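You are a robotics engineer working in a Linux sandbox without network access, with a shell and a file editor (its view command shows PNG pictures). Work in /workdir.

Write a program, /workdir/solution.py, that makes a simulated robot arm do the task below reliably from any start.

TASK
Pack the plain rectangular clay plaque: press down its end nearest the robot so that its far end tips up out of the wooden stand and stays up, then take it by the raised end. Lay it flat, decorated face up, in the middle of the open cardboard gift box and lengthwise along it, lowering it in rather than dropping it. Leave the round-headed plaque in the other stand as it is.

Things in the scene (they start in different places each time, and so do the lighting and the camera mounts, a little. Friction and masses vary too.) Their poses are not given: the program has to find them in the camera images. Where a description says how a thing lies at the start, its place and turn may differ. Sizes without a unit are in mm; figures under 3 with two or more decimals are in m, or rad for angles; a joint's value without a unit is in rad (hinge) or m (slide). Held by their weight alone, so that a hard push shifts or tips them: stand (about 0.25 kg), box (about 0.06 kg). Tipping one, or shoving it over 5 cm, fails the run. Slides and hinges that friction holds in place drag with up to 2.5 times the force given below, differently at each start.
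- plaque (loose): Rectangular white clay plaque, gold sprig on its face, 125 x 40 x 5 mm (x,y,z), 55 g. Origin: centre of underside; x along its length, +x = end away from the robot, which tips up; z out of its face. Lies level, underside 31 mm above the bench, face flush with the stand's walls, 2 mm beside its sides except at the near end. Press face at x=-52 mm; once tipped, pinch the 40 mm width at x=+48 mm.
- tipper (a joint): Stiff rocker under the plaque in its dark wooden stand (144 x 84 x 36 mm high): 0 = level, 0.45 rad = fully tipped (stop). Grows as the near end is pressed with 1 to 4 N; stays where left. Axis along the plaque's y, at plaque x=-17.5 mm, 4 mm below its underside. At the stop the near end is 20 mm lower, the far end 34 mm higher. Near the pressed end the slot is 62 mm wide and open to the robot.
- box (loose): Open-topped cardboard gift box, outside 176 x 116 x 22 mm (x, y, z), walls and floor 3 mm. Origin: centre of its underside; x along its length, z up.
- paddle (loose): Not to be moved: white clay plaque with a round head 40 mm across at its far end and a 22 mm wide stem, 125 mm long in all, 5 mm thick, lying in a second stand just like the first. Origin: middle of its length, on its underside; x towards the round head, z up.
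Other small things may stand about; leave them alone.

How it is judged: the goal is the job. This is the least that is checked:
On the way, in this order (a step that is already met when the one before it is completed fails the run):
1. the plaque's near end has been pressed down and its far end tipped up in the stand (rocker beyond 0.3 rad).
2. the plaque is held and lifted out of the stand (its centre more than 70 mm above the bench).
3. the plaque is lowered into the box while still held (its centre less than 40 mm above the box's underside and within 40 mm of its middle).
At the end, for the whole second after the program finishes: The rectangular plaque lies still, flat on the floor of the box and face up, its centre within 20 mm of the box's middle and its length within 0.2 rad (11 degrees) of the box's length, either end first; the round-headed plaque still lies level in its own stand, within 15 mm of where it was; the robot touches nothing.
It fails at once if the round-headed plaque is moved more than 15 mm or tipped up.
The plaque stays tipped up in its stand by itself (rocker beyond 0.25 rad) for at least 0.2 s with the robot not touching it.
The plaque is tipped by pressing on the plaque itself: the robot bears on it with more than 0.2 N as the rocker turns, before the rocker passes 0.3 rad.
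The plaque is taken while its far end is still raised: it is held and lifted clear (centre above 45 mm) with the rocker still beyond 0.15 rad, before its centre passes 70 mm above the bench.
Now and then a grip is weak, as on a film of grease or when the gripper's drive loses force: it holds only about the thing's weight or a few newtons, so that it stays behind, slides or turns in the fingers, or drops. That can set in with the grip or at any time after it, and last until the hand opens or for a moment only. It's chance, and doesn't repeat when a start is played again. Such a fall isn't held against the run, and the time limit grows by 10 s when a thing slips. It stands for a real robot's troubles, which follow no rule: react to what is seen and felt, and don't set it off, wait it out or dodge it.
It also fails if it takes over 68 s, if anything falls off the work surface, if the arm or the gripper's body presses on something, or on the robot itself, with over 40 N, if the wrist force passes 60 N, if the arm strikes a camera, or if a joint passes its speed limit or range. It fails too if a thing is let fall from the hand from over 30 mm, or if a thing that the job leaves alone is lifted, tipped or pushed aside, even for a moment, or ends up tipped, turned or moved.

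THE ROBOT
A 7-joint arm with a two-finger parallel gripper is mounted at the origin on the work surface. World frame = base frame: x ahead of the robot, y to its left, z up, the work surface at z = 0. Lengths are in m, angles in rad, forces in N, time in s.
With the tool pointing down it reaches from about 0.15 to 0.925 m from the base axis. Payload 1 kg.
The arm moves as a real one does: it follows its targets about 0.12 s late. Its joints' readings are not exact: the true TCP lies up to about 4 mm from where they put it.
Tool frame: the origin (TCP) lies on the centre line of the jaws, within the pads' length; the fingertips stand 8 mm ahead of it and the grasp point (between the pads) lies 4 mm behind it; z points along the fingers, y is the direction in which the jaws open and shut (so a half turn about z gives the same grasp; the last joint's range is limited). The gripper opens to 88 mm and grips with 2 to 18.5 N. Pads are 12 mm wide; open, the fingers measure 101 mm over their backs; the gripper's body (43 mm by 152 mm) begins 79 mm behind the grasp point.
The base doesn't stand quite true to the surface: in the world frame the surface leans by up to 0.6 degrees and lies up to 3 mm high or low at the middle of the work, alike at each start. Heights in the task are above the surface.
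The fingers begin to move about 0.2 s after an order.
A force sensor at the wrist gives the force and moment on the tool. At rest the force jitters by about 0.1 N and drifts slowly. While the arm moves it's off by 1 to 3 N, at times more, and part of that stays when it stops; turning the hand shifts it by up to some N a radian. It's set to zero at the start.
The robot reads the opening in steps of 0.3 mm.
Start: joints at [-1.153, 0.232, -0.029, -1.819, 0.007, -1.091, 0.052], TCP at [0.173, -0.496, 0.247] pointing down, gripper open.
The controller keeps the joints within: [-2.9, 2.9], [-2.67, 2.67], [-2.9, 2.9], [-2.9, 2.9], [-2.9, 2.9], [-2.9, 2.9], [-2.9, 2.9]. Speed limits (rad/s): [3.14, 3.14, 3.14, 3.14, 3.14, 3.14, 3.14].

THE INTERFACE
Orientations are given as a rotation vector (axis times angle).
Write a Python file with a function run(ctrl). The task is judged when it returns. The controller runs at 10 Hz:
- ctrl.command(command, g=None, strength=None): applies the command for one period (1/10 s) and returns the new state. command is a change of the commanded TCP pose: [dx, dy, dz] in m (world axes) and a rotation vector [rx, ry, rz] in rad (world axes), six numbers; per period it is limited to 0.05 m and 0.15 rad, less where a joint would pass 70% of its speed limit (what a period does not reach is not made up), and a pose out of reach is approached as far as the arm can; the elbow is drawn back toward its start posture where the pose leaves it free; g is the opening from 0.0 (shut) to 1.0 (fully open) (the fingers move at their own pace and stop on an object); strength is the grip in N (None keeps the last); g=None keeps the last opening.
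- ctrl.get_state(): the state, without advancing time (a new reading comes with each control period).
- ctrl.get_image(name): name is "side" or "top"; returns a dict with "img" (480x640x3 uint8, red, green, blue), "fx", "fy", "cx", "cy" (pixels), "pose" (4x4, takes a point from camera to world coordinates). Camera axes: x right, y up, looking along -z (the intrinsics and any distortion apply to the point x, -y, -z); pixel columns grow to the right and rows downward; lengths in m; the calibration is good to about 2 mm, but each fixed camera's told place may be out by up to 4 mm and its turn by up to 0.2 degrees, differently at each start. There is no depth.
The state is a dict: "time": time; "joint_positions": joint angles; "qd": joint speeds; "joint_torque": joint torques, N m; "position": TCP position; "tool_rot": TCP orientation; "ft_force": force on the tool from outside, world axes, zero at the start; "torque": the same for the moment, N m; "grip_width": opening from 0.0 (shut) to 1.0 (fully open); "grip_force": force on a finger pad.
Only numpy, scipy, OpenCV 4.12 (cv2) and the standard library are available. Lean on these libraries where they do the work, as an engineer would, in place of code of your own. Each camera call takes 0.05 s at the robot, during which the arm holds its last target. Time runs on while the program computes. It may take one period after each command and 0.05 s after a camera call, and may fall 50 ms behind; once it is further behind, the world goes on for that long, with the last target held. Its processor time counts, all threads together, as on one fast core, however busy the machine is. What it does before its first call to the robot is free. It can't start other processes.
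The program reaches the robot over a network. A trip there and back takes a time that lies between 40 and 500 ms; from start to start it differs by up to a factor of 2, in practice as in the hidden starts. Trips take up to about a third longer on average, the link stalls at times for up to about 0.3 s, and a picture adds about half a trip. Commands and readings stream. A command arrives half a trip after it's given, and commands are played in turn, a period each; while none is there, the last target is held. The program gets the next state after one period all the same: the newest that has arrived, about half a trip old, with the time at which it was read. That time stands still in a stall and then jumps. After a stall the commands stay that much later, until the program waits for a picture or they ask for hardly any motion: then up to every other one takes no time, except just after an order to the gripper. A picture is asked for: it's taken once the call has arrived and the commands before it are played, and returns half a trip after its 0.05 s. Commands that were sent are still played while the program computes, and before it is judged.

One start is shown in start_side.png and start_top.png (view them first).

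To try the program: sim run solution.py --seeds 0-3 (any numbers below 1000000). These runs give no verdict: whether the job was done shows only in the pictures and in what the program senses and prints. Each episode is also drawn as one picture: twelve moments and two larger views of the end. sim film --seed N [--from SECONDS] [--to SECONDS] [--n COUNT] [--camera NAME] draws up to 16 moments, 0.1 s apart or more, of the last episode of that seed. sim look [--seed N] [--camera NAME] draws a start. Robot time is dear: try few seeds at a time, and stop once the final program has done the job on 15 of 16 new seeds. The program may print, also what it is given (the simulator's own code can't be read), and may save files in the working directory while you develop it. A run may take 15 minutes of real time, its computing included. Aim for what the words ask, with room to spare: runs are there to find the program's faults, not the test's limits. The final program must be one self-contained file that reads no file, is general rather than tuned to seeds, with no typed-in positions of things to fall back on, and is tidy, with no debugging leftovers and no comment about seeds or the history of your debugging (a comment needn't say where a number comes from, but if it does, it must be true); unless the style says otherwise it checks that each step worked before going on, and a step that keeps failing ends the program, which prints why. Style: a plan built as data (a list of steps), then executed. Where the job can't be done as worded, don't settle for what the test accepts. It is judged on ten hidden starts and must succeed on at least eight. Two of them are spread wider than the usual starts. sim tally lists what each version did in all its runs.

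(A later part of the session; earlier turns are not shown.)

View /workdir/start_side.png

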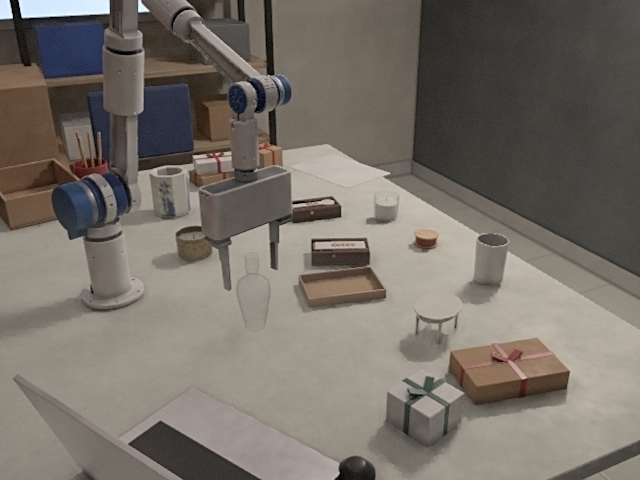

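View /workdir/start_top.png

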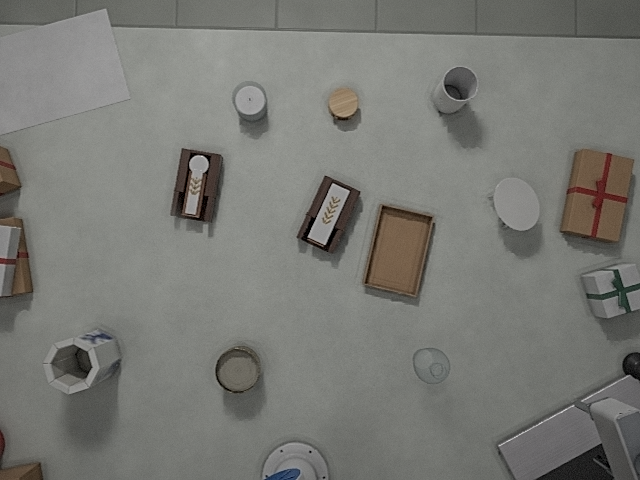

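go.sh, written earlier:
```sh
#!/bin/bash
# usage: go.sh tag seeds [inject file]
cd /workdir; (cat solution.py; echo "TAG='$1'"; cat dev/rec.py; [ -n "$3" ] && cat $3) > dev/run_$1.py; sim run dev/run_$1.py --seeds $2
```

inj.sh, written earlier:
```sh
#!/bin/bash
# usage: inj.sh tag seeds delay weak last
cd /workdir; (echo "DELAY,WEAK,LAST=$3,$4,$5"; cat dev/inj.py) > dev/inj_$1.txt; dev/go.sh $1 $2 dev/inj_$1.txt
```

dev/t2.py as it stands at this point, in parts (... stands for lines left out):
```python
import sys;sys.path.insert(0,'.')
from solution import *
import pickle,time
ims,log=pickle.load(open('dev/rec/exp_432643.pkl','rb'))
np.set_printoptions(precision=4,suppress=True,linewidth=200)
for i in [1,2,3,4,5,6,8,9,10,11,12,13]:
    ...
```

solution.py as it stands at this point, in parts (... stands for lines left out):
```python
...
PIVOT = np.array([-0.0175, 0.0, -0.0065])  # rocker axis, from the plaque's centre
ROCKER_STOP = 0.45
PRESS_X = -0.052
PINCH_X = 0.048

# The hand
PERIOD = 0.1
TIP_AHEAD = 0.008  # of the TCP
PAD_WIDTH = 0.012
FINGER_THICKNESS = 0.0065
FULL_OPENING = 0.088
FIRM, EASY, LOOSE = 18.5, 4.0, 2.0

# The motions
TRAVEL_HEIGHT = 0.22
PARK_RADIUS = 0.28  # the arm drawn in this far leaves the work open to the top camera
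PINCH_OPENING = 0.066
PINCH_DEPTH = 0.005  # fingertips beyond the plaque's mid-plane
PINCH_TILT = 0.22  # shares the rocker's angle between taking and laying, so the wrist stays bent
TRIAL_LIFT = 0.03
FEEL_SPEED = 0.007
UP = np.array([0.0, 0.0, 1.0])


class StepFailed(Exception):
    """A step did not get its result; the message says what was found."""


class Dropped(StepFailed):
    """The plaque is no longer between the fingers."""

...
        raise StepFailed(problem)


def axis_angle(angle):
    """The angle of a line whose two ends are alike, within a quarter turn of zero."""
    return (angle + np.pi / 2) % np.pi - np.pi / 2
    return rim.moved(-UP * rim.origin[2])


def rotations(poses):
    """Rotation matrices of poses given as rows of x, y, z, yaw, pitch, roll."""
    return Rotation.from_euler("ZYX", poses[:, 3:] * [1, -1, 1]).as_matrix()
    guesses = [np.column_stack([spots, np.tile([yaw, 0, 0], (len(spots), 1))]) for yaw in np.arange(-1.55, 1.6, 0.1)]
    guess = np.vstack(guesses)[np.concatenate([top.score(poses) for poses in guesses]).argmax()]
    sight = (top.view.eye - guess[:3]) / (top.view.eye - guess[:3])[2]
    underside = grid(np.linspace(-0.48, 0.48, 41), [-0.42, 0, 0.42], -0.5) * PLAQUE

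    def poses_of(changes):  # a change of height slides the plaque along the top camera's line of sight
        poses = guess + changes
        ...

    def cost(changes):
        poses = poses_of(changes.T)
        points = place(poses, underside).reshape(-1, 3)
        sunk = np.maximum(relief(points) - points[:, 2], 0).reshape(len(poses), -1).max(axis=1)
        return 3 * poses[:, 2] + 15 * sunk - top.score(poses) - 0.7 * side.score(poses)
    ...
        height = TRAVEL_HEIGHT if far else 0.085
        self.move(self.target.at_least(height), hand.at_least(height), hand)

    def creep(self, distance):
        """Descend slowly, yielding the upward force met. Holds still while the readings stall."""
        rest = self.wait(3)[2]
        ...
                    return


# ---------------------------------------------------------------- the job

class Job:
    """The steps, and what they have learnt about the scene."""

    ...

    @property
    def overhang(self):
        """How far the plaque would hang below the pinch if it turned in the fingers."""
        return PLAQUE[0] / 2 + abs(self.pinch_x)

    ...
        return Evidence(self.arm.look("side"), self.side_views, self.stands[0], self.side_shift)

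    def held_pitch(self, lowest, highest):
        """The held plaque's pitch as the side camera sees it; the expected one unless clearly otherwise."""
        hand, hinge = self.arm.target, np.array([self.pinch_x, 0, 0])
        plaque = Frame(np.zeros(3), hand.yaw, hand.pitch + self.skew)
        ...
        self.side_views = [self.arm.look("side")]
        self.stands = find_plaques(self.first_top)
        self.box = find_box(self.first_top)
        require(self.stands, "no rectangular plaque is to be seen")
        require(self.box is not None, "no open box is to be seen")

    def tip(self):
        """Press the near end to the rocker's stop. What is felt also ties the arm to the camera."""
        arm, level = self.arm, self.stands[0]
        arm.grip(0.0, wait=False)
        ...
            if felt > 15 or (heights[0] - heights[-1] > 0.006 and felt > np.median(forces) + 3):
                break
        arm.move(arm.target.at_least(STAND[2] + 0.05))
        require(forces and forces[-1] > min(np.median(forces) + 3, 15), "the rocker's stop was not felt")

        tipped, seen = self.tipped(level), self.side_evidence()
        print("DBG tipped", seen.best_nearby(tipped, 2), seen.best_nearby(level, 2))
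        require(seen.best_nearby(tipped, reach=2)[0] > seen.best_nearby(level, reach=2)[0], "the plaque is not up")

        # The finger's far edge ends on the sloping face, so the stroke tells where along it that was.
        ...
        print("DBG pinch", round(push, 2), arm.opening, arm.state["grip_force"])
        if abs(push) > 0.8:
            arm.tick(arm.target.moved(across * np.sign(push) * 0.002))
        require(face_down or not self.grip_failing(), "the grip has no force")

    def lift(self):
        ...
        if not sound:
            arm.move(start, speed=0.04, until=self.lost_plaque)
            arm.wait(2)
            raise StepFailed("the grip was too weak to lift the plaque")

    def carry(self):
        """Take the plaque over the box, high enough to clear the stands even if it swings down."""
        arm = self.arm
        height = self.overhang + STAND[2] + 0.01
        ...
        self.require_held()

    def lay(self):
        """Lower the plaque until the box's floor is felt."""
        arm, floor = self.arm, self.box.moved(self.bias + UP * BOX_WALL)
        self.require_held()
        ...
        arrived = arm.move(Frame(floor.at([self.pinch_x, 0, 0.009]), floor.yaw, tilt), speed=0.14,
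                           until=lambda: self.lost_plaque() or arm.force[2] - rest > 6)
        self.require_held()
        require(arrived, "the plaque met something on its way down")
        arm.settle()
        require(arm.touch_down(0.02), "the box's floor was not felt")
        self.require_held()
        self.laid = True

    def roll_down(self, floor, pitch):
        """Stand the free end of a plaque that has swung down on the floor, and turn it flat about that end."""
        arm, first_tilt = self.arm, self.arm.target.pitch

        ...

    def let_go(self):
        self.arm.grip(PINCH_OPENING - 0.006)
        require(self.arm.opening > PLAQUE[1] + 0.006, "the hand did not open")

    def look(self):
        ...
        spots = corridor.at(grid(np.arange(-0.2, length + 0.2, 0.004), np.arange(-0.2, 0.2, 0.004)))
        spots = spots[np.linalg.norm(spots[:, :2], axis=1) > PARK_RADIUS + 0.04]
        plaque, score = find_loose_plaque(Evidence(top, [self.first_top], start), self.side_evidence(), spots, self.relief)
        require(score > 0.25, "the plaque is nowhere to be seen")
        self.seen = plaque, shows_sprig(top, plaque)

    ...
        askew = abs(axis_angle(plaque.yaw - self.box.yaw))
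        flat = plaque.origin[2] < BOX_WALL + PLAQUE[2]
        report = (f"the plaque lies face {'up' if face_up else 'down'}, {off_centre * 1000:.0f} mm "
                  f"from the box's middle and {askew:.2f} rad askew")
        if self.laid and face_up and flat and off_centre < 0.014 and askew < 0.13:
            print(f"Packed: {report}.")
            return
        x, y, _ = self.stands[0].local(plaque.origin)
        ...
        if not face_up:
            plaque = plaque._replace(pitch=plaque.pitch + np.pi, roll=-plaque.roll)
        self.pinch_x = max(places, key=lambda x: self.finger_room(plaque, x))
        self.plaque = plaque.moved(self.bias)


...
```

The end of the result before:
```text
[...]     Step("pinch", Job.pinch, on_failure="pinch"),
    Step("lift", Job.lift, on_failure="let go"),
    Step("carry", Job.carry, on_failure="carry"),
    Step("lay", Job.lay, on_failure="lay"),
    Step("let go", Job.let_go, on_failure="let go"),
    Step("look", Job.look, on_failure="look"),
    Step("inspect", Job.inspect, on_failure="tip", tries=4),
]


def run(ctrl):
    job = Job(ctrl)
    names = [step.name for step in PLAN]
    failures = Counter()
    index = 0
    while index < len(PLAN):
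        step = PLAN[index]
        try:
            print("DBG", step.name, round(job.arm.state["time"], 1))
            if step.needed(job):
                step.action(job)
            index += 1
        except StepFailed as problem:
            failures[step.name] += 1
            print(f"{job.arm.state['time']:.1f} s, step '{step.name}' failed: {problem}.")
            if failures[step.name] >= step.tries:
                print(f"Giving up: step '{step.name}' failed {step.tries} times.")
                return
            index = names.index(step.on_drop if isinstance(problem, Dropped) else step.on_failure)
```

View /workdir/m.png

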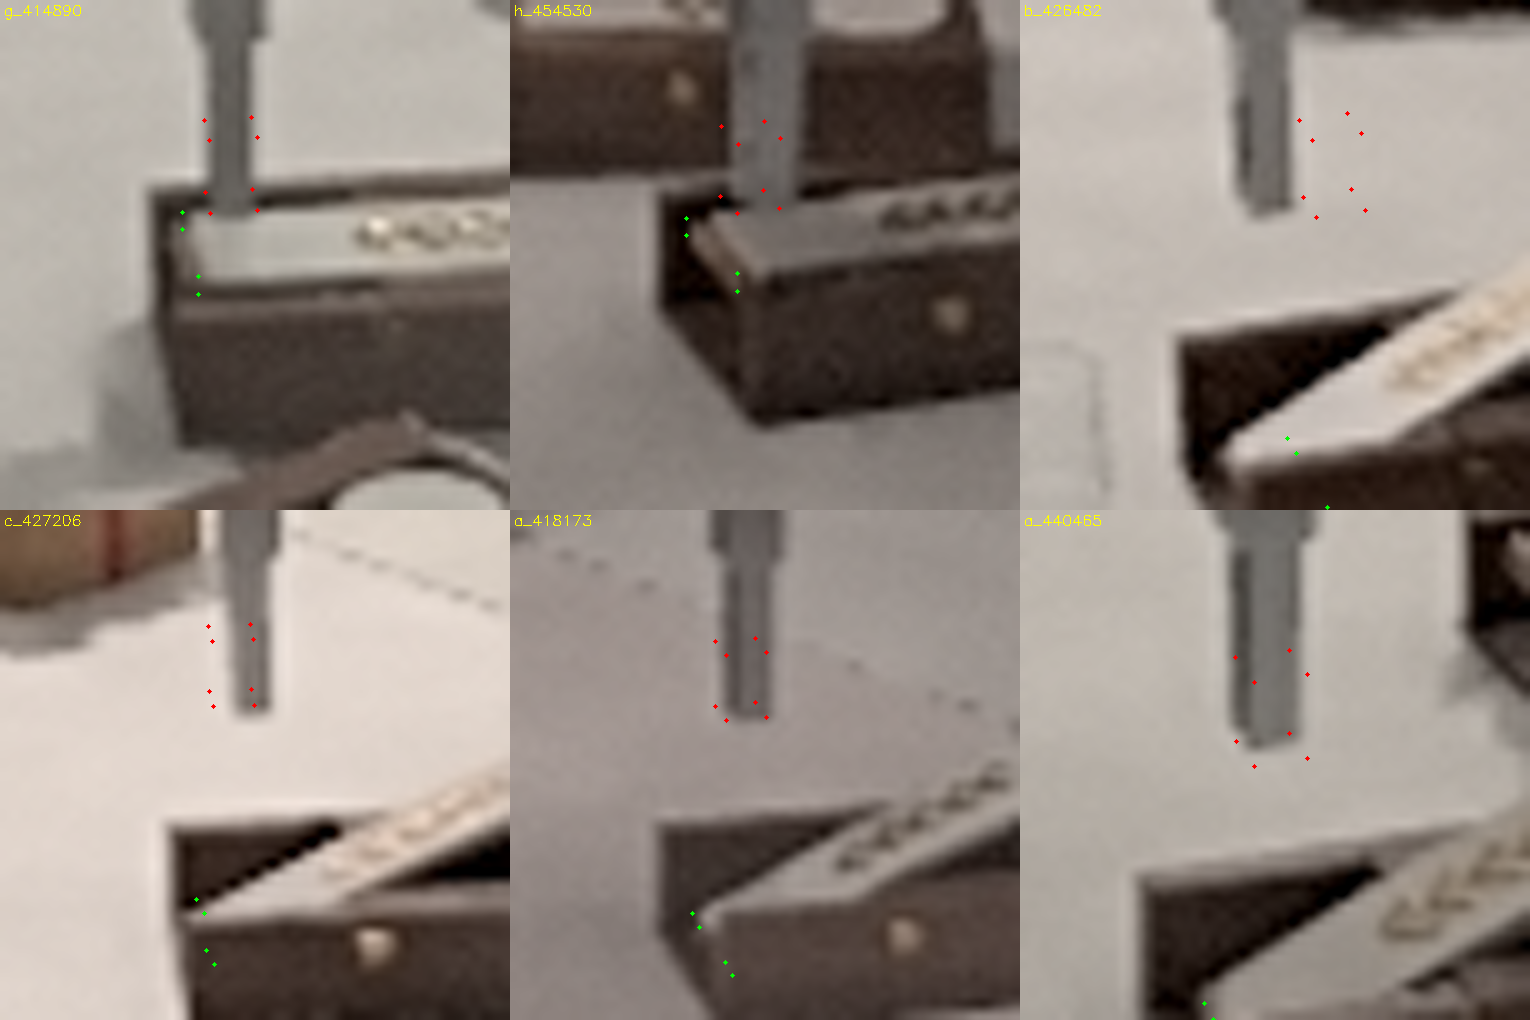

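```bash
cd /workdir; cp solution.py dev/v3.py; cat > dev/job.txt <<'E'
class Job:
    """The steps, and what they have learnt. Things are placed in the top camera's coordinates."""

    def __init__(self, ctrl):
        self.arm = Arm(ctrl)
        self.first_top = None
        self.side_views = []  # from before the plaque was moved
        self.side_shift = 0.0
        self.bias = np.zeros(3)  # added to the top camera's coordinates, gives the arm's
        self.box = None
        self.stands = []  # centre frames of the plaques at the start, the rectangular one first
        self.plaque = None  # centre frame when last at rest, z out of the upper side
        self.face_up = True
        self.pinch_x = PINCH_X
        self.depth = PINCH_DEPTH
        self.skew = 0.0  # pitch of the held plaque less that of the hand
        self.set_back = False  # whether a lift has been undone
        self.lowered_in = False  # whether the last pinch took the plaque down into the box

    # -- the hold

    @property
    def overhang(self):
        """How far the plaque would hang below the pinch if it turned in the fingers."""
        return PLAQUE[0] / 2 + abs(self.pinch_x)

    def hand_empty(self):
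        return abs(self.arm.opening - PLAQUE[1]) > 0.006

    def grip_failing(self):
        return self.hand_empty() or self.arm.state["grip_force"] < FIRM / 2

    def require_held(self):
        require(not self.hand_empty(), "the plaque is not between the fingers", EmptyHand)

    def side_evidence(self):
        return Evidence(self.arm.look("side"), self.side_views, self.stands[0], self.side_shift)

    def held_pitch(self, lowest, highest):
        """The held plaque's pitch as the side camera sees it; the expected one unless clearly otherwise."""
        hand, hinge = self.arm.target, np.array([abs(self.pinch_x), 0, 0])
        plaque = Frame(np.zeros(3), hand.yaw, hand.pitch + self.skew)
        plaque = plaque.moved(hand.at(UP * self.depth) - self.bias - plaque.at(hinge))
        pitches = np.append(plaque.pitch, np.arange(lowest, highest, 0.07))
        self.arm.wait(1)
        seen = self.side_evidence()
        scores = np.array([seen.best_nearby(plaque.swung(hinge, pitch), reach=2)[0] for pitch in pitches])
        print("DBG pitch", round(pitches[0], 2), round(scores[0], 2), round(pitches[scores.argmax()], 2), round(scores.max(), 2))
        self.arm.wait(1)
        self.require_held()
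        return pitches[scores.argmax()] if scores.max() > 1.2 * scores[0] + 0.04 else pitches[0]

    # -- the surroundings

    def relief(self, points):
        """Height of the bench, box or stand under each point."""
        x, y, _ = np.abs(self.box.local(points)).T
        beyond = np.maximum(x - BOX[0] / 2, y - BOX[1] / 2)
        height = np.select([beyond < -BOX_WALL, beyond < 0], [BOX_WALL, BOX[2]], 0.0)
        for stand in self.stands:
            x, y, _ = stand.local(points).T
            inside = (np.abs(x) < STAND[0] / 2) & (np.abs(y) < STAND[1] / 2)
            height[inside] = STAND[2]
            if stand is self.stands[0]:  # its slot is open as far down as the rocker's low end
                height[inside & (np.abs(y) < PLAQUE[1] / 2 + 0.004) & (x < PLAQUE[0] / 2 + 0.002)] = 0.01
        return height

    def in_stand(self):
        x, y, _ = self.stands[0].local(self.plaque.origin)
        return self.face_up and abs(x) < 0.02 and abs(y) < 0.01 and abs(self.plaque.yaw - self.stands[0].yaw) < 0.15

    def finger_room(self, plaque, x):
        """The sideways play of a finger beside the plaque at x, up to that of the usual opening."""
        beside = grid(x + np.linspace(-0.01, 0.01, 11), np.arange(-0.055, 0.056, 0.002))
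        beside = beside[np.abs(beside[:, 1]) > PLAQUE[1] / 2]
        blocked = self.relief(plaque.at(beside)) > plaque.at([x, 0, 0])[2] + 0.001
        free = np.abs(beside[blocked, 1]).min(initial=1.0) - PLAQUE[1] / 2 - FINGER_THICKNESS
        return min(free, PINCH_OPENING - PLAQUE[1])

    def best_pinch(self, plaque):
        """Where along the plaque to take it, and the room there."""
        if self.in_stand():
            places = [PINCH_X]
        elif self.face_up:
            places = [0.0, 0.015, -0.015, 0.032, PINCH_X, -0.032, -PINCH_X]
        else:
            places = [TURNOVER_X]
        return max(((x, self.finger_room(plaque, x)) for x in places), key=lambda pinch: min(pinch[1], 0.02))

    # -- the steps

    def survey(self):
        self.first_top = self.arm.look("top")
        self.side_views = [self.arm.look("side")]
        self.stands = find_plaques(self.first_top)
        self.box = find_box(self.first_top)
        require(self.stands, "no rectangular plaque is to be seen")
        require(self.box is not None, "no open box is to be seen")

    def tip(self):
        """Press the near end to the rocker's stop. What is felt also ties the arm to the camera."""
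        arm, level = self.arm, self.stands[0]
        arm.grip(0.0, wait=False)
        arm.travel(Frame(level.at([PRESS_X, 0, PLAQUE[2] / 2 + 0.011]), level.yaw))
        arm.settle()
        if len(self.side_views) == 1:
            seen = self.side_evidence()
            _, self.side_shift = seen.best_nearby(level, reach=6)
            print("DBG shift", round(_, 2), self.side_shift)
            self.side_views.append(seen.view)

        heights, forces, stopped = [], [], False
        for felt in arm.creep(0.04):
            if felt > 1.5 or arm.state["grip_force"] > 0.15:
                heights.append(arm.measured.origin[2])
                forces.append(felt)
                stopped = felt > 15 or (heights[0] - heights[-1] > 0.006 and felt > np.median(forces) + 3)
                if stopped:
                    break
        arm.move(arm.target.at_least(STAND[2] + 0.05))
        require(stopped, "the rocker's stop was not felt")
        tipped, seen = level.swung(PIVOT, ROCKER_STOP), self.side_evidence()
        print("DBG tipped", round(seen.best_nearby(tipped, 2)[0], 2), round(seen.best_nearby(level, 2)[0], 2))
        require(seen.best_nearby(tipped, reach=2)[0] > seen.best_nearby(level, reach=2)[0], "the plaque is not up")

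        # The fingertip ends on the sloping face, so the stroke tells where along the plaque it pressed.
        face, slope = tipped.at(UP * PLAQUE[2] / 2), np.tan(ROCKER_STOP)
        stop_height = face[2] + (PRESS_X + TIP_EDGE - level.local(face)[0]) * slope
        stroke = heights[0] - heights[-1]
        ahead = np.clip((stroke - (STAND[2] - stop_height)) / slope, -0.006, 0.006) if stroke > 0.009 else 0.0
        self.bias = level.rot.apply([ahead, 0, heights[-1] - stop_height + ahead * slope])
        self.plaque = tipped
        print("DBG tip", np.round([stroke, ahead, self.bias[2]], 4), np.round([np.median(forces), forces[-1]], 1))

    def pinch(self):
        """Close on the plaque's width: firmly, or loosely if it lies face down and has to swing over."""
        arm, plaque = self.arm, self.plaque
        self.pinch_x, room = self.best_pinch(plaque)
        require(room > LEAST_ROOM or self.in_stand(), "there is no room for the fingers", Crowded)
        spot = plaque.moved(self.bias).at([self.pinch_x, 0, 0])
        hand = Frame(spot, plaque.yaw, np.clip(plaque.pitch, -PINCH_TILT, PINCH_TILT))
        arm.grip(PINCH_OPENING if self.in_stand() else PLAQUE[1] + room, wait=not self.hand_empty())
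        if self.in_stand():
            hand = hand.moved(plaque.rot.apply(-UP * PINCH_DEPTH))
            arm.travel(hand.moved(UP * 0.025))
            arm.move(hand)
        else:
            self.reach_down(hand)
        arm.settle()
        before = arm.wait(2)
        arm.grip(0.0, FIRM if self.face_up else LOOSE)
        self.depth = max(spot[2] - arm.target.origin[2], 0.002)
        self.skew = plaque.pitch - hand.pitch
        self.lowered_in = False
        self.require_held()

        # Give way sideways if the pinch has pushed the plaque against a wall.
        across = hand.rot.apply([0, 1, 0])
        push = (arm.wait(2) - before) @ across
        print("DBG pinch", self.pinch_x, round(room, 3), round(self.depth, 4), round(push, 2), round(arm.opening, 4), round(arm.state["grip_force"], 1))
        if abs(push) > 0.8:
            arm.tick(arm.target.moved(across * np.sign(push) * 0.002))
        require(not (self.face_up and self.grip_failing()), "the grip has no force")

    def reach_down(self, hand):
        """Feel the way down around a fallen plaque, from above all that is near to below its lower edge."""
        arm = self.arm
        near = hand.moved(-self.bias).at(grid(np.linspace(-0.02, 0.02, 15), np.linspace(-0.05, 0.05, 51)))
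        arm.travel(hand.at_least(max(self.relief(near).max() + self.bias[2], hand.origin[2]) + 0.012))
        arm.settle()
        lowest = hand.origin[2] - PINCH_DEPTH - 0.004 - PLAQUE[1] / 2 * abs(np.sin(self.plaque.roll))
        arm.touch_down(arm.target.origin[2] - lowest, speed=1.6 * FEEL_SPEED)
        require(arm.target.origin[2] < hand.origin[2] + 0.008, "a finger landed on something", Crowded)

    def lift(self):
        """Lift the plaque a little in its stand and see that all of it comes along; if not, set it back."""
        arm, start = self.arm, self.arm.target
        if not self.in_stand():
            return
        sound = arm.move(start.moved(UP * TRIAL_LIFT), until=self.grip_failing)
        if sound:
            sag = self.held_pitch(self.plaque.pitch - 0.1, self.plaque.pitch + 0.6) - self.plaque.pitch
            sound = not self.grip_failing() and (sag < 0.17 or self.set_back)  # lay can also deal with a sag
        self.require_held()
        if not sound:
            self.set_back = True
            arm.move(start, speed=0.04, until=self.hand_empty)
            arm.wait(2)
            raise WeakGrip("the grip was too weak to lift the plaque")

    def carry(self):
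        """Take the plaque over the box, high enough to clear the stands even if it swings down."""
        arm, start = self.arm, self.arm.target
        height = self.overhang + STAND[2] + 0.012
        if self.face_up:
            tilt = np.clip(LAY_PITCH - self.skew, -0.3, 0.3)
            arm.move(start.at_least(height)._replace(pitch=tilt), speed=0.25, until=self.hand_empty)
        else:  # rise over the free end, so that the plaque swings up on it and hangs
            tilt, ahead = start.pitch, Frame(start.origin, start.yaw)
            arc = [start._replace(origin=ahead.at(self.overhang * np.array([1 - np.cos(angle), 0, np.sin(angle)])))
                   for angle in (0.6, 1.2)]
            arm.move(*arc, speed=0.1, until=self.hand_empty)
            arm.grip(0.0, FIRM)
            arm.move(arm.target.at_least(height), until=self.hand_empty)
            self.skew = np.pi - 1.2 - tilt
        self.require_held()
        over_box = self.box.at([abs(self.pinch_x) / 4, 0, height]) + self.bias
        arm.move(Frame(over_box, self.box.yaw, tilt), speed=0.3, until=self.hand_empty)
        self.require_held()

    def lay(self):
        """Lower the plaque until the box's floor is felt."""
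        arm, floor = self.arm, self.box.moved(self.bias + UP * BOX_WALL)
        x = self.pinch_x if self.face_up else -self.pinch_x
        if arm.target.origin[2] < self.overhang + BOX[2]:
            arm.move(arm.target.at_least(self.overhang + BOX[2] + 0.015))
        pitch = self.held_pitch(-0.1, 2.5) if x > 0.03 else 0.0
        if pitch > 1.3:  # hanging: lean the hand so that the face looks upward
            self.skew = pitch - arm.target.pitch
            arm.move(arm.target._replace(pitch=np.clip(1.1 - self.skew, -0.9, -0.5)))
            pitch = self.held_pitch(0.3, 2.0)
        if pitch > 0.25:
            self.roll_down(floor, min(pitch, 1.4))
        rest = arm.force[2]
        arrived = arm.move(Frame(floor.at([x, 0, 0.009]), floor.yaw, arm.target.pitch), speed=0.14,
                           until=lambda: self.hand_empty() or arm.force[2] - rest > 6)
        self.require_held()
        require(arrived, "the plaque met something on its way down")
        arm.settle()
        self.require_held()
        self.lowered_in = True
        require(arm.touch_down(0.02), "the box's floor was not felt")

    def roll_down(self, floor, pitch):
        """Stand the free end of a plaque that has swung down on the floor, and turn it flat about that end."""
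        arm, first_tilt = self.arm, self.arm.target.pitch

        def hand(angle):
            end_x = 0.02 * np.sin(angle) ** 2 - PLAQUE[0] / 2  # a steep plaque lands well inside the wall
            pinch = [end_x + self.overhang * np.cos(angle), 0, self.overhang * np.sin(angle)]
            frame = Frame(floor.at(pinch), floor.yaw, np.interp(angle, [0, pitch], [-PINCH_TILT, first_tilt]))
            return frame._replace(origin=frame.at(-UP * self.depth))

        arm.move(hand(pitch).moved(UP * 0.04), hand(pitch).moved(UP * 0.018))
        arm.settle()
        rest = arm.wait(2)[2]
        path = [hand(pitch).moved(UP * z) for z in np.arange(0.018, 0.0, -0.0012)]
        for frame in path + [hand(angle) for angle in np.arange(pitch, 0.14, -0.035)]:
            arm.tick(frame)
            if arm.force[2] - rest > 6:  # only a sound grip resists like this, so it can be eased
                arm.grip(0.0, EASY, wait=False)
                arm.wait(2)
            self.require_held()

    def let_go(self):
        self.arm.grip(PLAQUE[1] + 0.018)
        require(self.arm.opening > PLAQUE[1] + 0.01, "the hand did not open")

    def look(self):
        """Draw the arm in and find the plaque, near the way from its stand to the box."""
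        arm, start = self.arm, self.stands[0]
        bearing = np.arctan2(arm.target.origin[1], arm.target.origin[0]) / 2
        arm.travel(Frame(Frame(UP * TRAVEL_HEIGHT, bearing).at([PARK_RADIUS, 0, 0]), bearing))
        top = Evidence(arm.look("top"), [self.first_top], start)
        self.box = find_box(top.view) or self.box
        way = self.box.origin - start.origin
        corridor = Frame(start.origin * [1, 1, 0.5], np.arctan2(way[1], way[0]))
        spots = corridor.at(grid(np.arange(-0.2, np.linalg.norm(way) + 0.2, 0.004), np.arange(-0.2, 0.2, 0.004)))
        spots = spots[np.linalg.norm(spots[:, :2], axis=1) > PARK_RADIUS + 0.04]
        plaque, score = find_loose_plaque(top, self.side_evidence(), spots, self.relief)
        require(score > 0.3, "the plaque is nowhere to be seen")
        under = self.relief(plaque.at(UNDERSIDE))
        if np.ptp(under) == 0 and plaque.origin[2] < under[0] + 0.011:  # nothing props it up, so it lies flat
            plaque = Frame(np.append(plaque.origin[:2], under[0] + PLAQUE[2] / 2), plaque.yaw)
        self.plaque = plaque._replace(yaw=plaque.yaw)
        self.face_up = shows_sprig(top.view, plaque)

    def inspect(self):
        """See that the plaque is packed. While there is time to lay it again, ask for a margin."""
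        plaque = self.plaque
        require(not self.in_stand() or plaque.pitch > 0.3, "the plaque has tipped back in its stand", TippedBack)
        off_centre = np.linalg.norm(self.box.local(plaque.origin)[:2])
        askew = abs(axis_angle(plaque.yaw - self.box.yaw))
        flat = plaque.origin[2] < BOX_WALL + PLAQUE[2]
        margin = 0.7 if self.arm.state["time"] < TIME_LIMIT - RELAY_TIME else 1.0
        report = (f"the plaque lies face {'up' if self.face_up else 'down'}, {off_centre * 1000:.0f} mm "
                  f"from the box's middle and {askew:.2f} rad askew")
        require(self.face_up and flat and off_centre < margin * MOST_OFF_CENTRE and askew < margin * MOST_ASKEW,
                report, Misplaced)
        require(self.lowered_in, "the plaque fell into the box rather than being lowered", Misplaced)
        print(f"Packed: {report}.")

    def make_room(self):
        """Slide a fallen plaque under the fingertips, away from what keeps the fingers out."""
        arm, plaque = self.arm, self.plaque

        def merit(shift):
            under = np.vstack([plaque.moved(shift * part).at(UNDERSIDE) for part in (0.5, 1.0)])
            blocked = np.mean(self.relief(under) > under[:, 2] + 0.004)
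            return self.best_pinch(plaque.moved(shift))[1] - blocked

        shifts = [Frame(np.zeros(3), plaque.yaw + turn).at([0.03, 0, 0]) for turn in np.pi / 4 * np.arange(8)]
        shift = max(shifts, key=merit)
        arm.move(arm.target.at_least(STAND[2] + 0.03))
        arm.grip(0.0, wait=False)
        arm.travel(Frame(plaque.origin + self.bias + UP * 0.016, plaque.yaw))
        arm.settle()
        require(arm.touch_down(0.03, speed=1.6 * FEEL_SPEED), "the plaque was not felt")
        arm.tick(arm.target.moved(-UP * 0.0018))
        arm.wait(3)
        arm.move(arm.target.moved(shift), speed=0.03)


class Step(NamedTuple):
    name: str
    action: Callable[[Job], None]
    recovery: dict = {}  # the step to resume from, by kind of failure; any other kind repeats this step
    then: str = ""  # the step to go on with, if not the next in the list
    tries: int = 3


DONE = "done"
PLAN = [
    Step("survey", Job.survey),
    Step("tip", Job.tip),
    Step("pinch", Job.pinch, {EmptyHand: "let go", Crowded: "make room"}, tries=4),
    Step("lift", Job.lift, {EmptyHand: "let go", WeakGrip: "let go"}),
    Step("carry", Job.carry, {EmptyHand: "let go"}),
    Step("lay", Job.lay, {EmptyHand: "let go"}),
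    Step("let go", Job.let_go),
    Step("look", Job.look),
    Step("inspect", Job.inspect, {TippedBack: "tip", Misplaced: "pinch"}, then=DONE, tries=5),
    Step("make room", Job.make_room, then="look"),
]


def run(ctrl):
    job = Job(ctrl)
    names = [step.name for step in PLAN]
    failures = Counter()
    name = names[0]
    while name != DONE:
        step = PLAN[names.index(name)]
        try:
            print("DBG", step.name, round(job.arm.state["time"], 1))
            step.action(job)
            name = step.then or names[names.index(name) + 1]
        except StepFailed as problem:
            failures[name] += 1
            print(f"{job.arm.state['time']:.1f} s, step '{name}' failed: {problem}.")
            if failures[name] >= step.tries:
                print(f"Giving up: step '{name}' failed {step.tries} times.")
                return
            name = step.recovery.get(type(problem), name)
E
python3 - <<'E'
s=open('solution.py').read()
def rep(a,b):
    global s
    assert s.count(a)==1,(s.count(a),a)
    s=s.replace(a,b)
def between(a,b,new):
    global s
    i=s.index(a);j=s.index(b,i);s=s[:i]+new+s[j:]
s=s[:s.index("class Job:")]+open('dev/job.txt').read()
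rep("self.plaque = plaque._replace(yaw=plaque.yaw)","self.plaque = plaque")
between("class Dropped(","def axis_angle",'''class EmptyHand(StepFailed):
    """The plaque is not between the fingers."""


class WeakGrip(StepFailed):
    """The plaque turns in the fingers, or they have lost their force."""


class Crowded(StepFailed):
    """Something beside the plaque keeps the fingers out."""


class TippedBack(StepFailed):
    """The plaque lies level in its stand again."""


class Misplaced(StepFailed):
    """The plaque has to be taken and laid again."""


def require(condition, problem, kind=StepFailed):
    if not condition:
        raise kind(problem)


''')
rep("PINCH_X = 0.048\n","""PINCH_X = 0.048

# The goal
MOST_OFF_CENTRE = 0.02
MOST_ASKEW = 0.2
TIME_LIMIT = 68.0
RELAY_TIME = 20.0  # to take the plaque and lay it once more
""")
rep("PAD_WIDTH = 0.012\n","TIP_EDGE = 0.003  # from a fingertip's centre to where it bears on a slope\n")
rep("FIRM, EASY, LOOSE = 18.5, 4.0, 2.0","FIRM, EASY, LOOSE = 18.5, 4.0, 2.4  # grip forces")
rep("PINCH_DEPTH = 0.005 ","PINCH_DEPTH = 0.0055 ")
rep("TRIAL_LIFT = 0.03\n","TRIAL_LIFT = 0.03\nLAY_PITCH = 0.025  # brings the free end down to the floor together with the fingertips\nTURNOVER_X = -0.043  # where to take a plaque that lies face down\nLEAST_ROOM = 0.009  # sideways play that a finger needs\n")
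rep('''def rotations(poses):''','''UNDERSIDE = grid(np.linspace(-0.48, 0.48, 41), [-0.42, 0, 0.42], -0.5) * PLAQUE


def rotations(poses):''')
rep("    underside = grid(np.linspace(-0.48, 0.48, 41), [-0.42, 0, 0.42], -0.5) * PLAQUE\n","")
rep("place(poses, underside)","place(poses, UNDERSIDE)")
between("    def creep(","# ---------------------------------------------------------------- the job",'''    def creep(self, distance, speed=FEEL_SPEED):
        """Descend slowly, yielding the upward force met. Holds still while the readings stall."""
        rest = self.wait(3)[2]
        for _ in range(int(np.ceil(distance / (speed * PERIOD)))):
            if not self.tick(self.target.moved(-UP * speed * PERIOD)):
                self.wait(1)
            yield self.force[2] - rest
        for _ in range(3):
            yield self.wait(1)[2] - rest

    def touch_down(self, distance, speed=FEEL_SPEED):
        """Descend until something is felt, and end just clear of it. Returns whether it was felt."""
        if not any(felt > 1.3 for felt in self.creep(distance, speed)):
            return False
        contact = self.target.at_least(self.measured.origin[2])
        for clearance in (0.0025, 0.0025, 0.0025, 0.0007):  # the servo sheds its load only after a step back
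            self.tick(contact.moved(UP * clearance))
        return True

    def grip(self, opening, strength=FIRM, wait=True):
        """Order an opening, and wait until the fingers are there or, in closing, have stopped on something."""
        self.tick(g=opening / FULL_OPENING, strength=strength)
        for _ in range(15 if wait else 0):
            before = self.opening
            self.wait(1)
            squeezing = opening < self.opening < PLAQUE[1] + 0.006 and abs(self.opening - before) < 0.001
            if squeezing or abs(self.opening - opening) < 0.002:
                return


''')
open('solution.py','w').write(s)
E
dev/inj.sh j 7 3.7 2 99 0.1 & dev/inj.sh k 8 2.7 2 99 0.1 & dev/go.sh l 9-10; wait
```

```bash
cd /workdir; mkdir -p dev/looks; for s in $(seq 100 159); do f=$(sim look --seed $s --camera top | sed 's/picture: //'); mv $f dev/looks/$s.png; done; cat > dev/t5.py <<'E'
import sys;sys.path.insert(0,'.')
from solution import *
import pickle,glob,time
ims,log=pickle.load(open('dev/rec/exp_432643.pkl','rb'))
T=[];R=[]
for f in sorted(glob.glob('dev/looks/*.png')):
    d=dict(ims[0][1]);im=cv2.imread(f);d['img']=im[:,:,::-1];v=View(d)
    P=find_plaques(v);b=find_box(v)
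    if len(P)<2 or b is None: print(f,len(P),b)
    if P and b is not None: R.append(np.r_[P[0].origin[:2],P[0].yaw,b.origin[:2],b.yaw])
    im=im.copy()
    for fr,sz,c,z in [(p,PLAQUE,c,.0025) for p,c in zip(P,[(0,255,0),(0,0,255)])]+([(b,BOX,(255,255,0),.022)] if b else []):
        cv2.polylines(im,[np.round(v.project(fr.at(np.array([[-1,-1,0],[1,-1,0],[1,1,0],[-1,1,0]])*sz/2+[0,0,z]))*16).astype(np.int32)],True,c,1,cv2.LINE_AA,4)
    T.append(cv2.resize(im[60:380,70:550],(320,213),interpolation=cv2.INTER_AREA))
print(np.round([np.min(R,0),np.max(R,0)],2))
cv2.imwrite('m.png',np.vstack([np.hstack(T[i:i+6]) for i in range(0,60,6)]))
E
python3 dev/t5.py
```

View /workdir/m.png

```text
seed 9: ran (34.3 s, 1.06 s of it while the program computed)
  peaks (forces smoothed over 0.04 s; joint_speed as a share of its limit): {'wrist_N': 10.52, 'joint_speed': 0.38}
  printed:
    DBG survey 0.0
    DBG tip 0.0
    DBG shift 0.79 [-4.   0.5]
    DBG tipped 0.69 0.22
    DBG tip [ 0.0131 -0.0024 -0.0007] [3.4 8.2]
    DBG pinch 8.9
    DBG pinch 0.048 0.026 0.005 -0.15 0.0396 18.5
    DBG lift 12.3
    13.8 s, step 'lift' failed: the grip was too weak to lift the plaque.
    DBG let go 13.8
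    DBG look 14.3
    DBG fit [ 0.594 -0.089  0.017 -0.25   0.     0.   ] [ 0.589 -0.087  0.039 -0.201  0.364 -0.134] [0.91427358] [0.7858969]
    DBG inspect 16.4
    16.4 s, step 'inspect' failed: the plaque lies face up, 338 mm from the box's middle and 0.02 rad askew.
    DBG pinch 16.4
    DBG pinch 0.048 0.026 0.0051 -0.14 0.0396 18.5
    DBG lift 21.4
    DBG pitch 0.36 0.5 0.4 0.5
    DBG carry 22.5
    DBG lay 25.0
    DBG pitch 0.02 0.46 0.11 0.51
    DBG let go 29.2
    DBG look 29.8
    DBG fit [ 0.639  0.244  0.017 -0.25   0.     0.   ] [ 0.639  0.247  0.009 -0.219  0.021 -0.073] [0.85267765] [0.79858171]
    DBG inspect 32.2
    Packed: the plaque lies face up, 4 mm from the box's middle and 0.00 rad askew.
    rec 425590
seed 10: ran (24.57 s, 0.74 s of it while the program computed)
  peaks (forces smoothed over 0.04 s; joint_speed as a share of its limit): {'wrist_N': 11.4, 'joint_speed': 0.38}
  printed:
    DBG survey 0.0
    DBG tip 0.0
    DBG shift 0.65 [-2.  -2.5]
    DBG tipped 0.55 0.26
    DBG tip [ 0.0146  0.0009 -0.0011] [3.8 9.8]
    DBG pinch 9.0
    DBG pinch 0.048 0.026 0.005 -0.05 0.0396 18.4
    DBG lift 12.4
    DBG pitch 0.45 0.49 0.49 0.51
    DBG carry 13.5
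    DBG lay 15.8
    DBG pitch 0.02 0.63 0.02 0.63
    DBG let go 19.9
    DBG look 20.4
    DBG fit [ 0.511  0.186  0.017 -0.15   0.     0.   ] [ 0.51   0.187  0.006 -0.117 -0.    -0.006] [0.86503641] [0.80409187]
    DBG inspect 22.5
    Packed: the plaque lies face up, 3 mm from the box's middle and 0.03 rad askew.
    rec 453126
seed 8: ran (38.63 s, 0.75 s of it while the program computed)
  peaks (forces smoothed over 0.04 s; joint_speed as a share of its limit): {'wrist_N': 10.84, 'joint_speed': 0.42}
  printed:
    DBG survey 0.0
    DBG tip 0.0
    DBG shift 0.77 [-2.  3.]
    DBG tipped 0.84 0.39
    DBG tip [0.0152 0.0021 0.0005] [3.9 7.2]
    DBG pinch 9.9
    DBG pinch 0.048 0.026 0.005 0.44 0.0396 18.4
    DBG lift 13.3
    DBG pitch 0.45 0.69 0.49 0.7
    DBG carry 14.4
    INJECT 15.7 [0.536 0.32  0.166]
    16.4 s, step 'carry' failed: the plaque is not between the fingers.
    DBG let go 16.4
    DBG look 17.1
    DBG fit [0.488 0.38  0.017 0.55  0.    0.   ] [ 0.5    0.386  0.023  0.637 -0.053 -0.544] [0.3513205] [0.76446547]
    DBG inspect 18.7
    18.7 s, step 'inspect' failed: the plaque lies face down, 519 mm from the box's middle and 0.76 rad askew.
    DBG pinch 18.7
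    18.7 s, step 'pinch' failed: there is no room for the fingers.
    DBG make room 18.7
    26.2 s, step 'make room' failed: the plaque was not felt.
    DBG make room 26.2
    31.7 s, step 'make room' failed: the plaque was not felt.
    DBG make room 31.7
    37.2 s, step 'make room' failed: the plaque was not felt.
    Giving up: step 'make room' failed 3 times.
    rec 448516
seed 8 drawn, picture: /workdir/pics/film_15_8.png
1 run
seed 9 drawn, picture: /workdir/pics/film_18_9.png
seed 10 drawn, picture: /workdir/pics/film_18_10.png
2 run
seed 7: stopped at 68.00 s: out of time (68.0 s, 1.72 s of it while the program computed)
  peaks (forces smoothed over 0.04 s; joint_speed as a share of its limit): {'wrist_N': 25.22, 'joint_speed': 0.42}
  printed:
    DBG survey 0.0
    DBG tip 0.0
    DBG shift 0.74 [-2.5 -0.5]
    DBG tipped 0.68 0.19
    DBG tip [ 0.0149  0.0014 -0.0005] [2.4 6.4]
    DBG pinch 9.2
    DBG pinch 0.048 0.026 0.005 0.47 0.0396 18.4
    DBG lift 12.8
    DBG pitch 0.45 0.66 0.45 0.66
    DBG carry 14.0
    INJECT 16.2 [0.519 0.147 0.167]
    DBG lay 16.9
    DBG pitch 0.02 0.18 1.72 0.25
    17.4 s, step 'lay' failed: the plaque is not between the fingers.
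    DBG let go 17.4
    DBG look 18.1
    DBG fit [0.481 0.308 0.017 0.25  0.    0.   ] [ 0.482  0.305  0.023  0.144  0.223 -0.172] [0.70369227] [0.71107848]
    DBG inspect 19.8
    19.8 s, step 'inspect' failed: the plaque lies face down, 73 mm from the box's middle and 0.25 rad askew.
    DBG pinch 19.8
    19.8 s, step 'pinch' failed: there is no room for the fingers.
    DBG make room 19.8
    DBG look 27.5
    DBG fit [0.479 0.333 0.017 0.25  0.    0.   ] [ 0.478  0.331  0.021  0.187  0.205 -0.173] [0.73454674] [0.719096]
    DBG inspect 29.6
    29.6 s, step 'inspect' failed: the plaque lies face down, 64 mm from the box's middle and 0.29 rad askew.
    DBG pinch 29.6
    DBG pinch -0.043 0.024 0.0071 0.19 0.0402 2.4
    DBG lift 37.5
    DBG carry 37.5
    DBG lay 41.1
    DBG pitch 1.94 0.54 2.14 0.57
    DBG pitch 1.1 0.34 1.21 0.43
    49.5 s, step 'lay' failed: the plaque is not between the fingers.
    DBG let go 49.5
    DBG look 50.3
    DBG fit [ 0.404  0.334  0.017 -0.05   0.     0.   ] [ 0.403  0.338  0.006 -0.061  0.    -0.033] [0.89331696] [0.91058899]
    DBG inspect 52.4
    52.4 s, step 'inspect' failed: the plaque fell into the box rather than being lowered.
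    DBG pinch 52.4
    DBG pinch 0.0 0.023 0.002 0.13 0.0389 18.5
    DBG lift 60.5
    DBG carry 60.5
    DBG lay 62.1
    DBG let go 65.5
    DBG look 66.0
seed 7 drawn, picture: /workdir/pics/film_16_7.png
1 run
```

```text
[[ 0.4  -0.36 -0.54  0.37 -0.35 -0.27]
 [ 0.66  0.36  0.7   0.69  0.32  0.27]]
```

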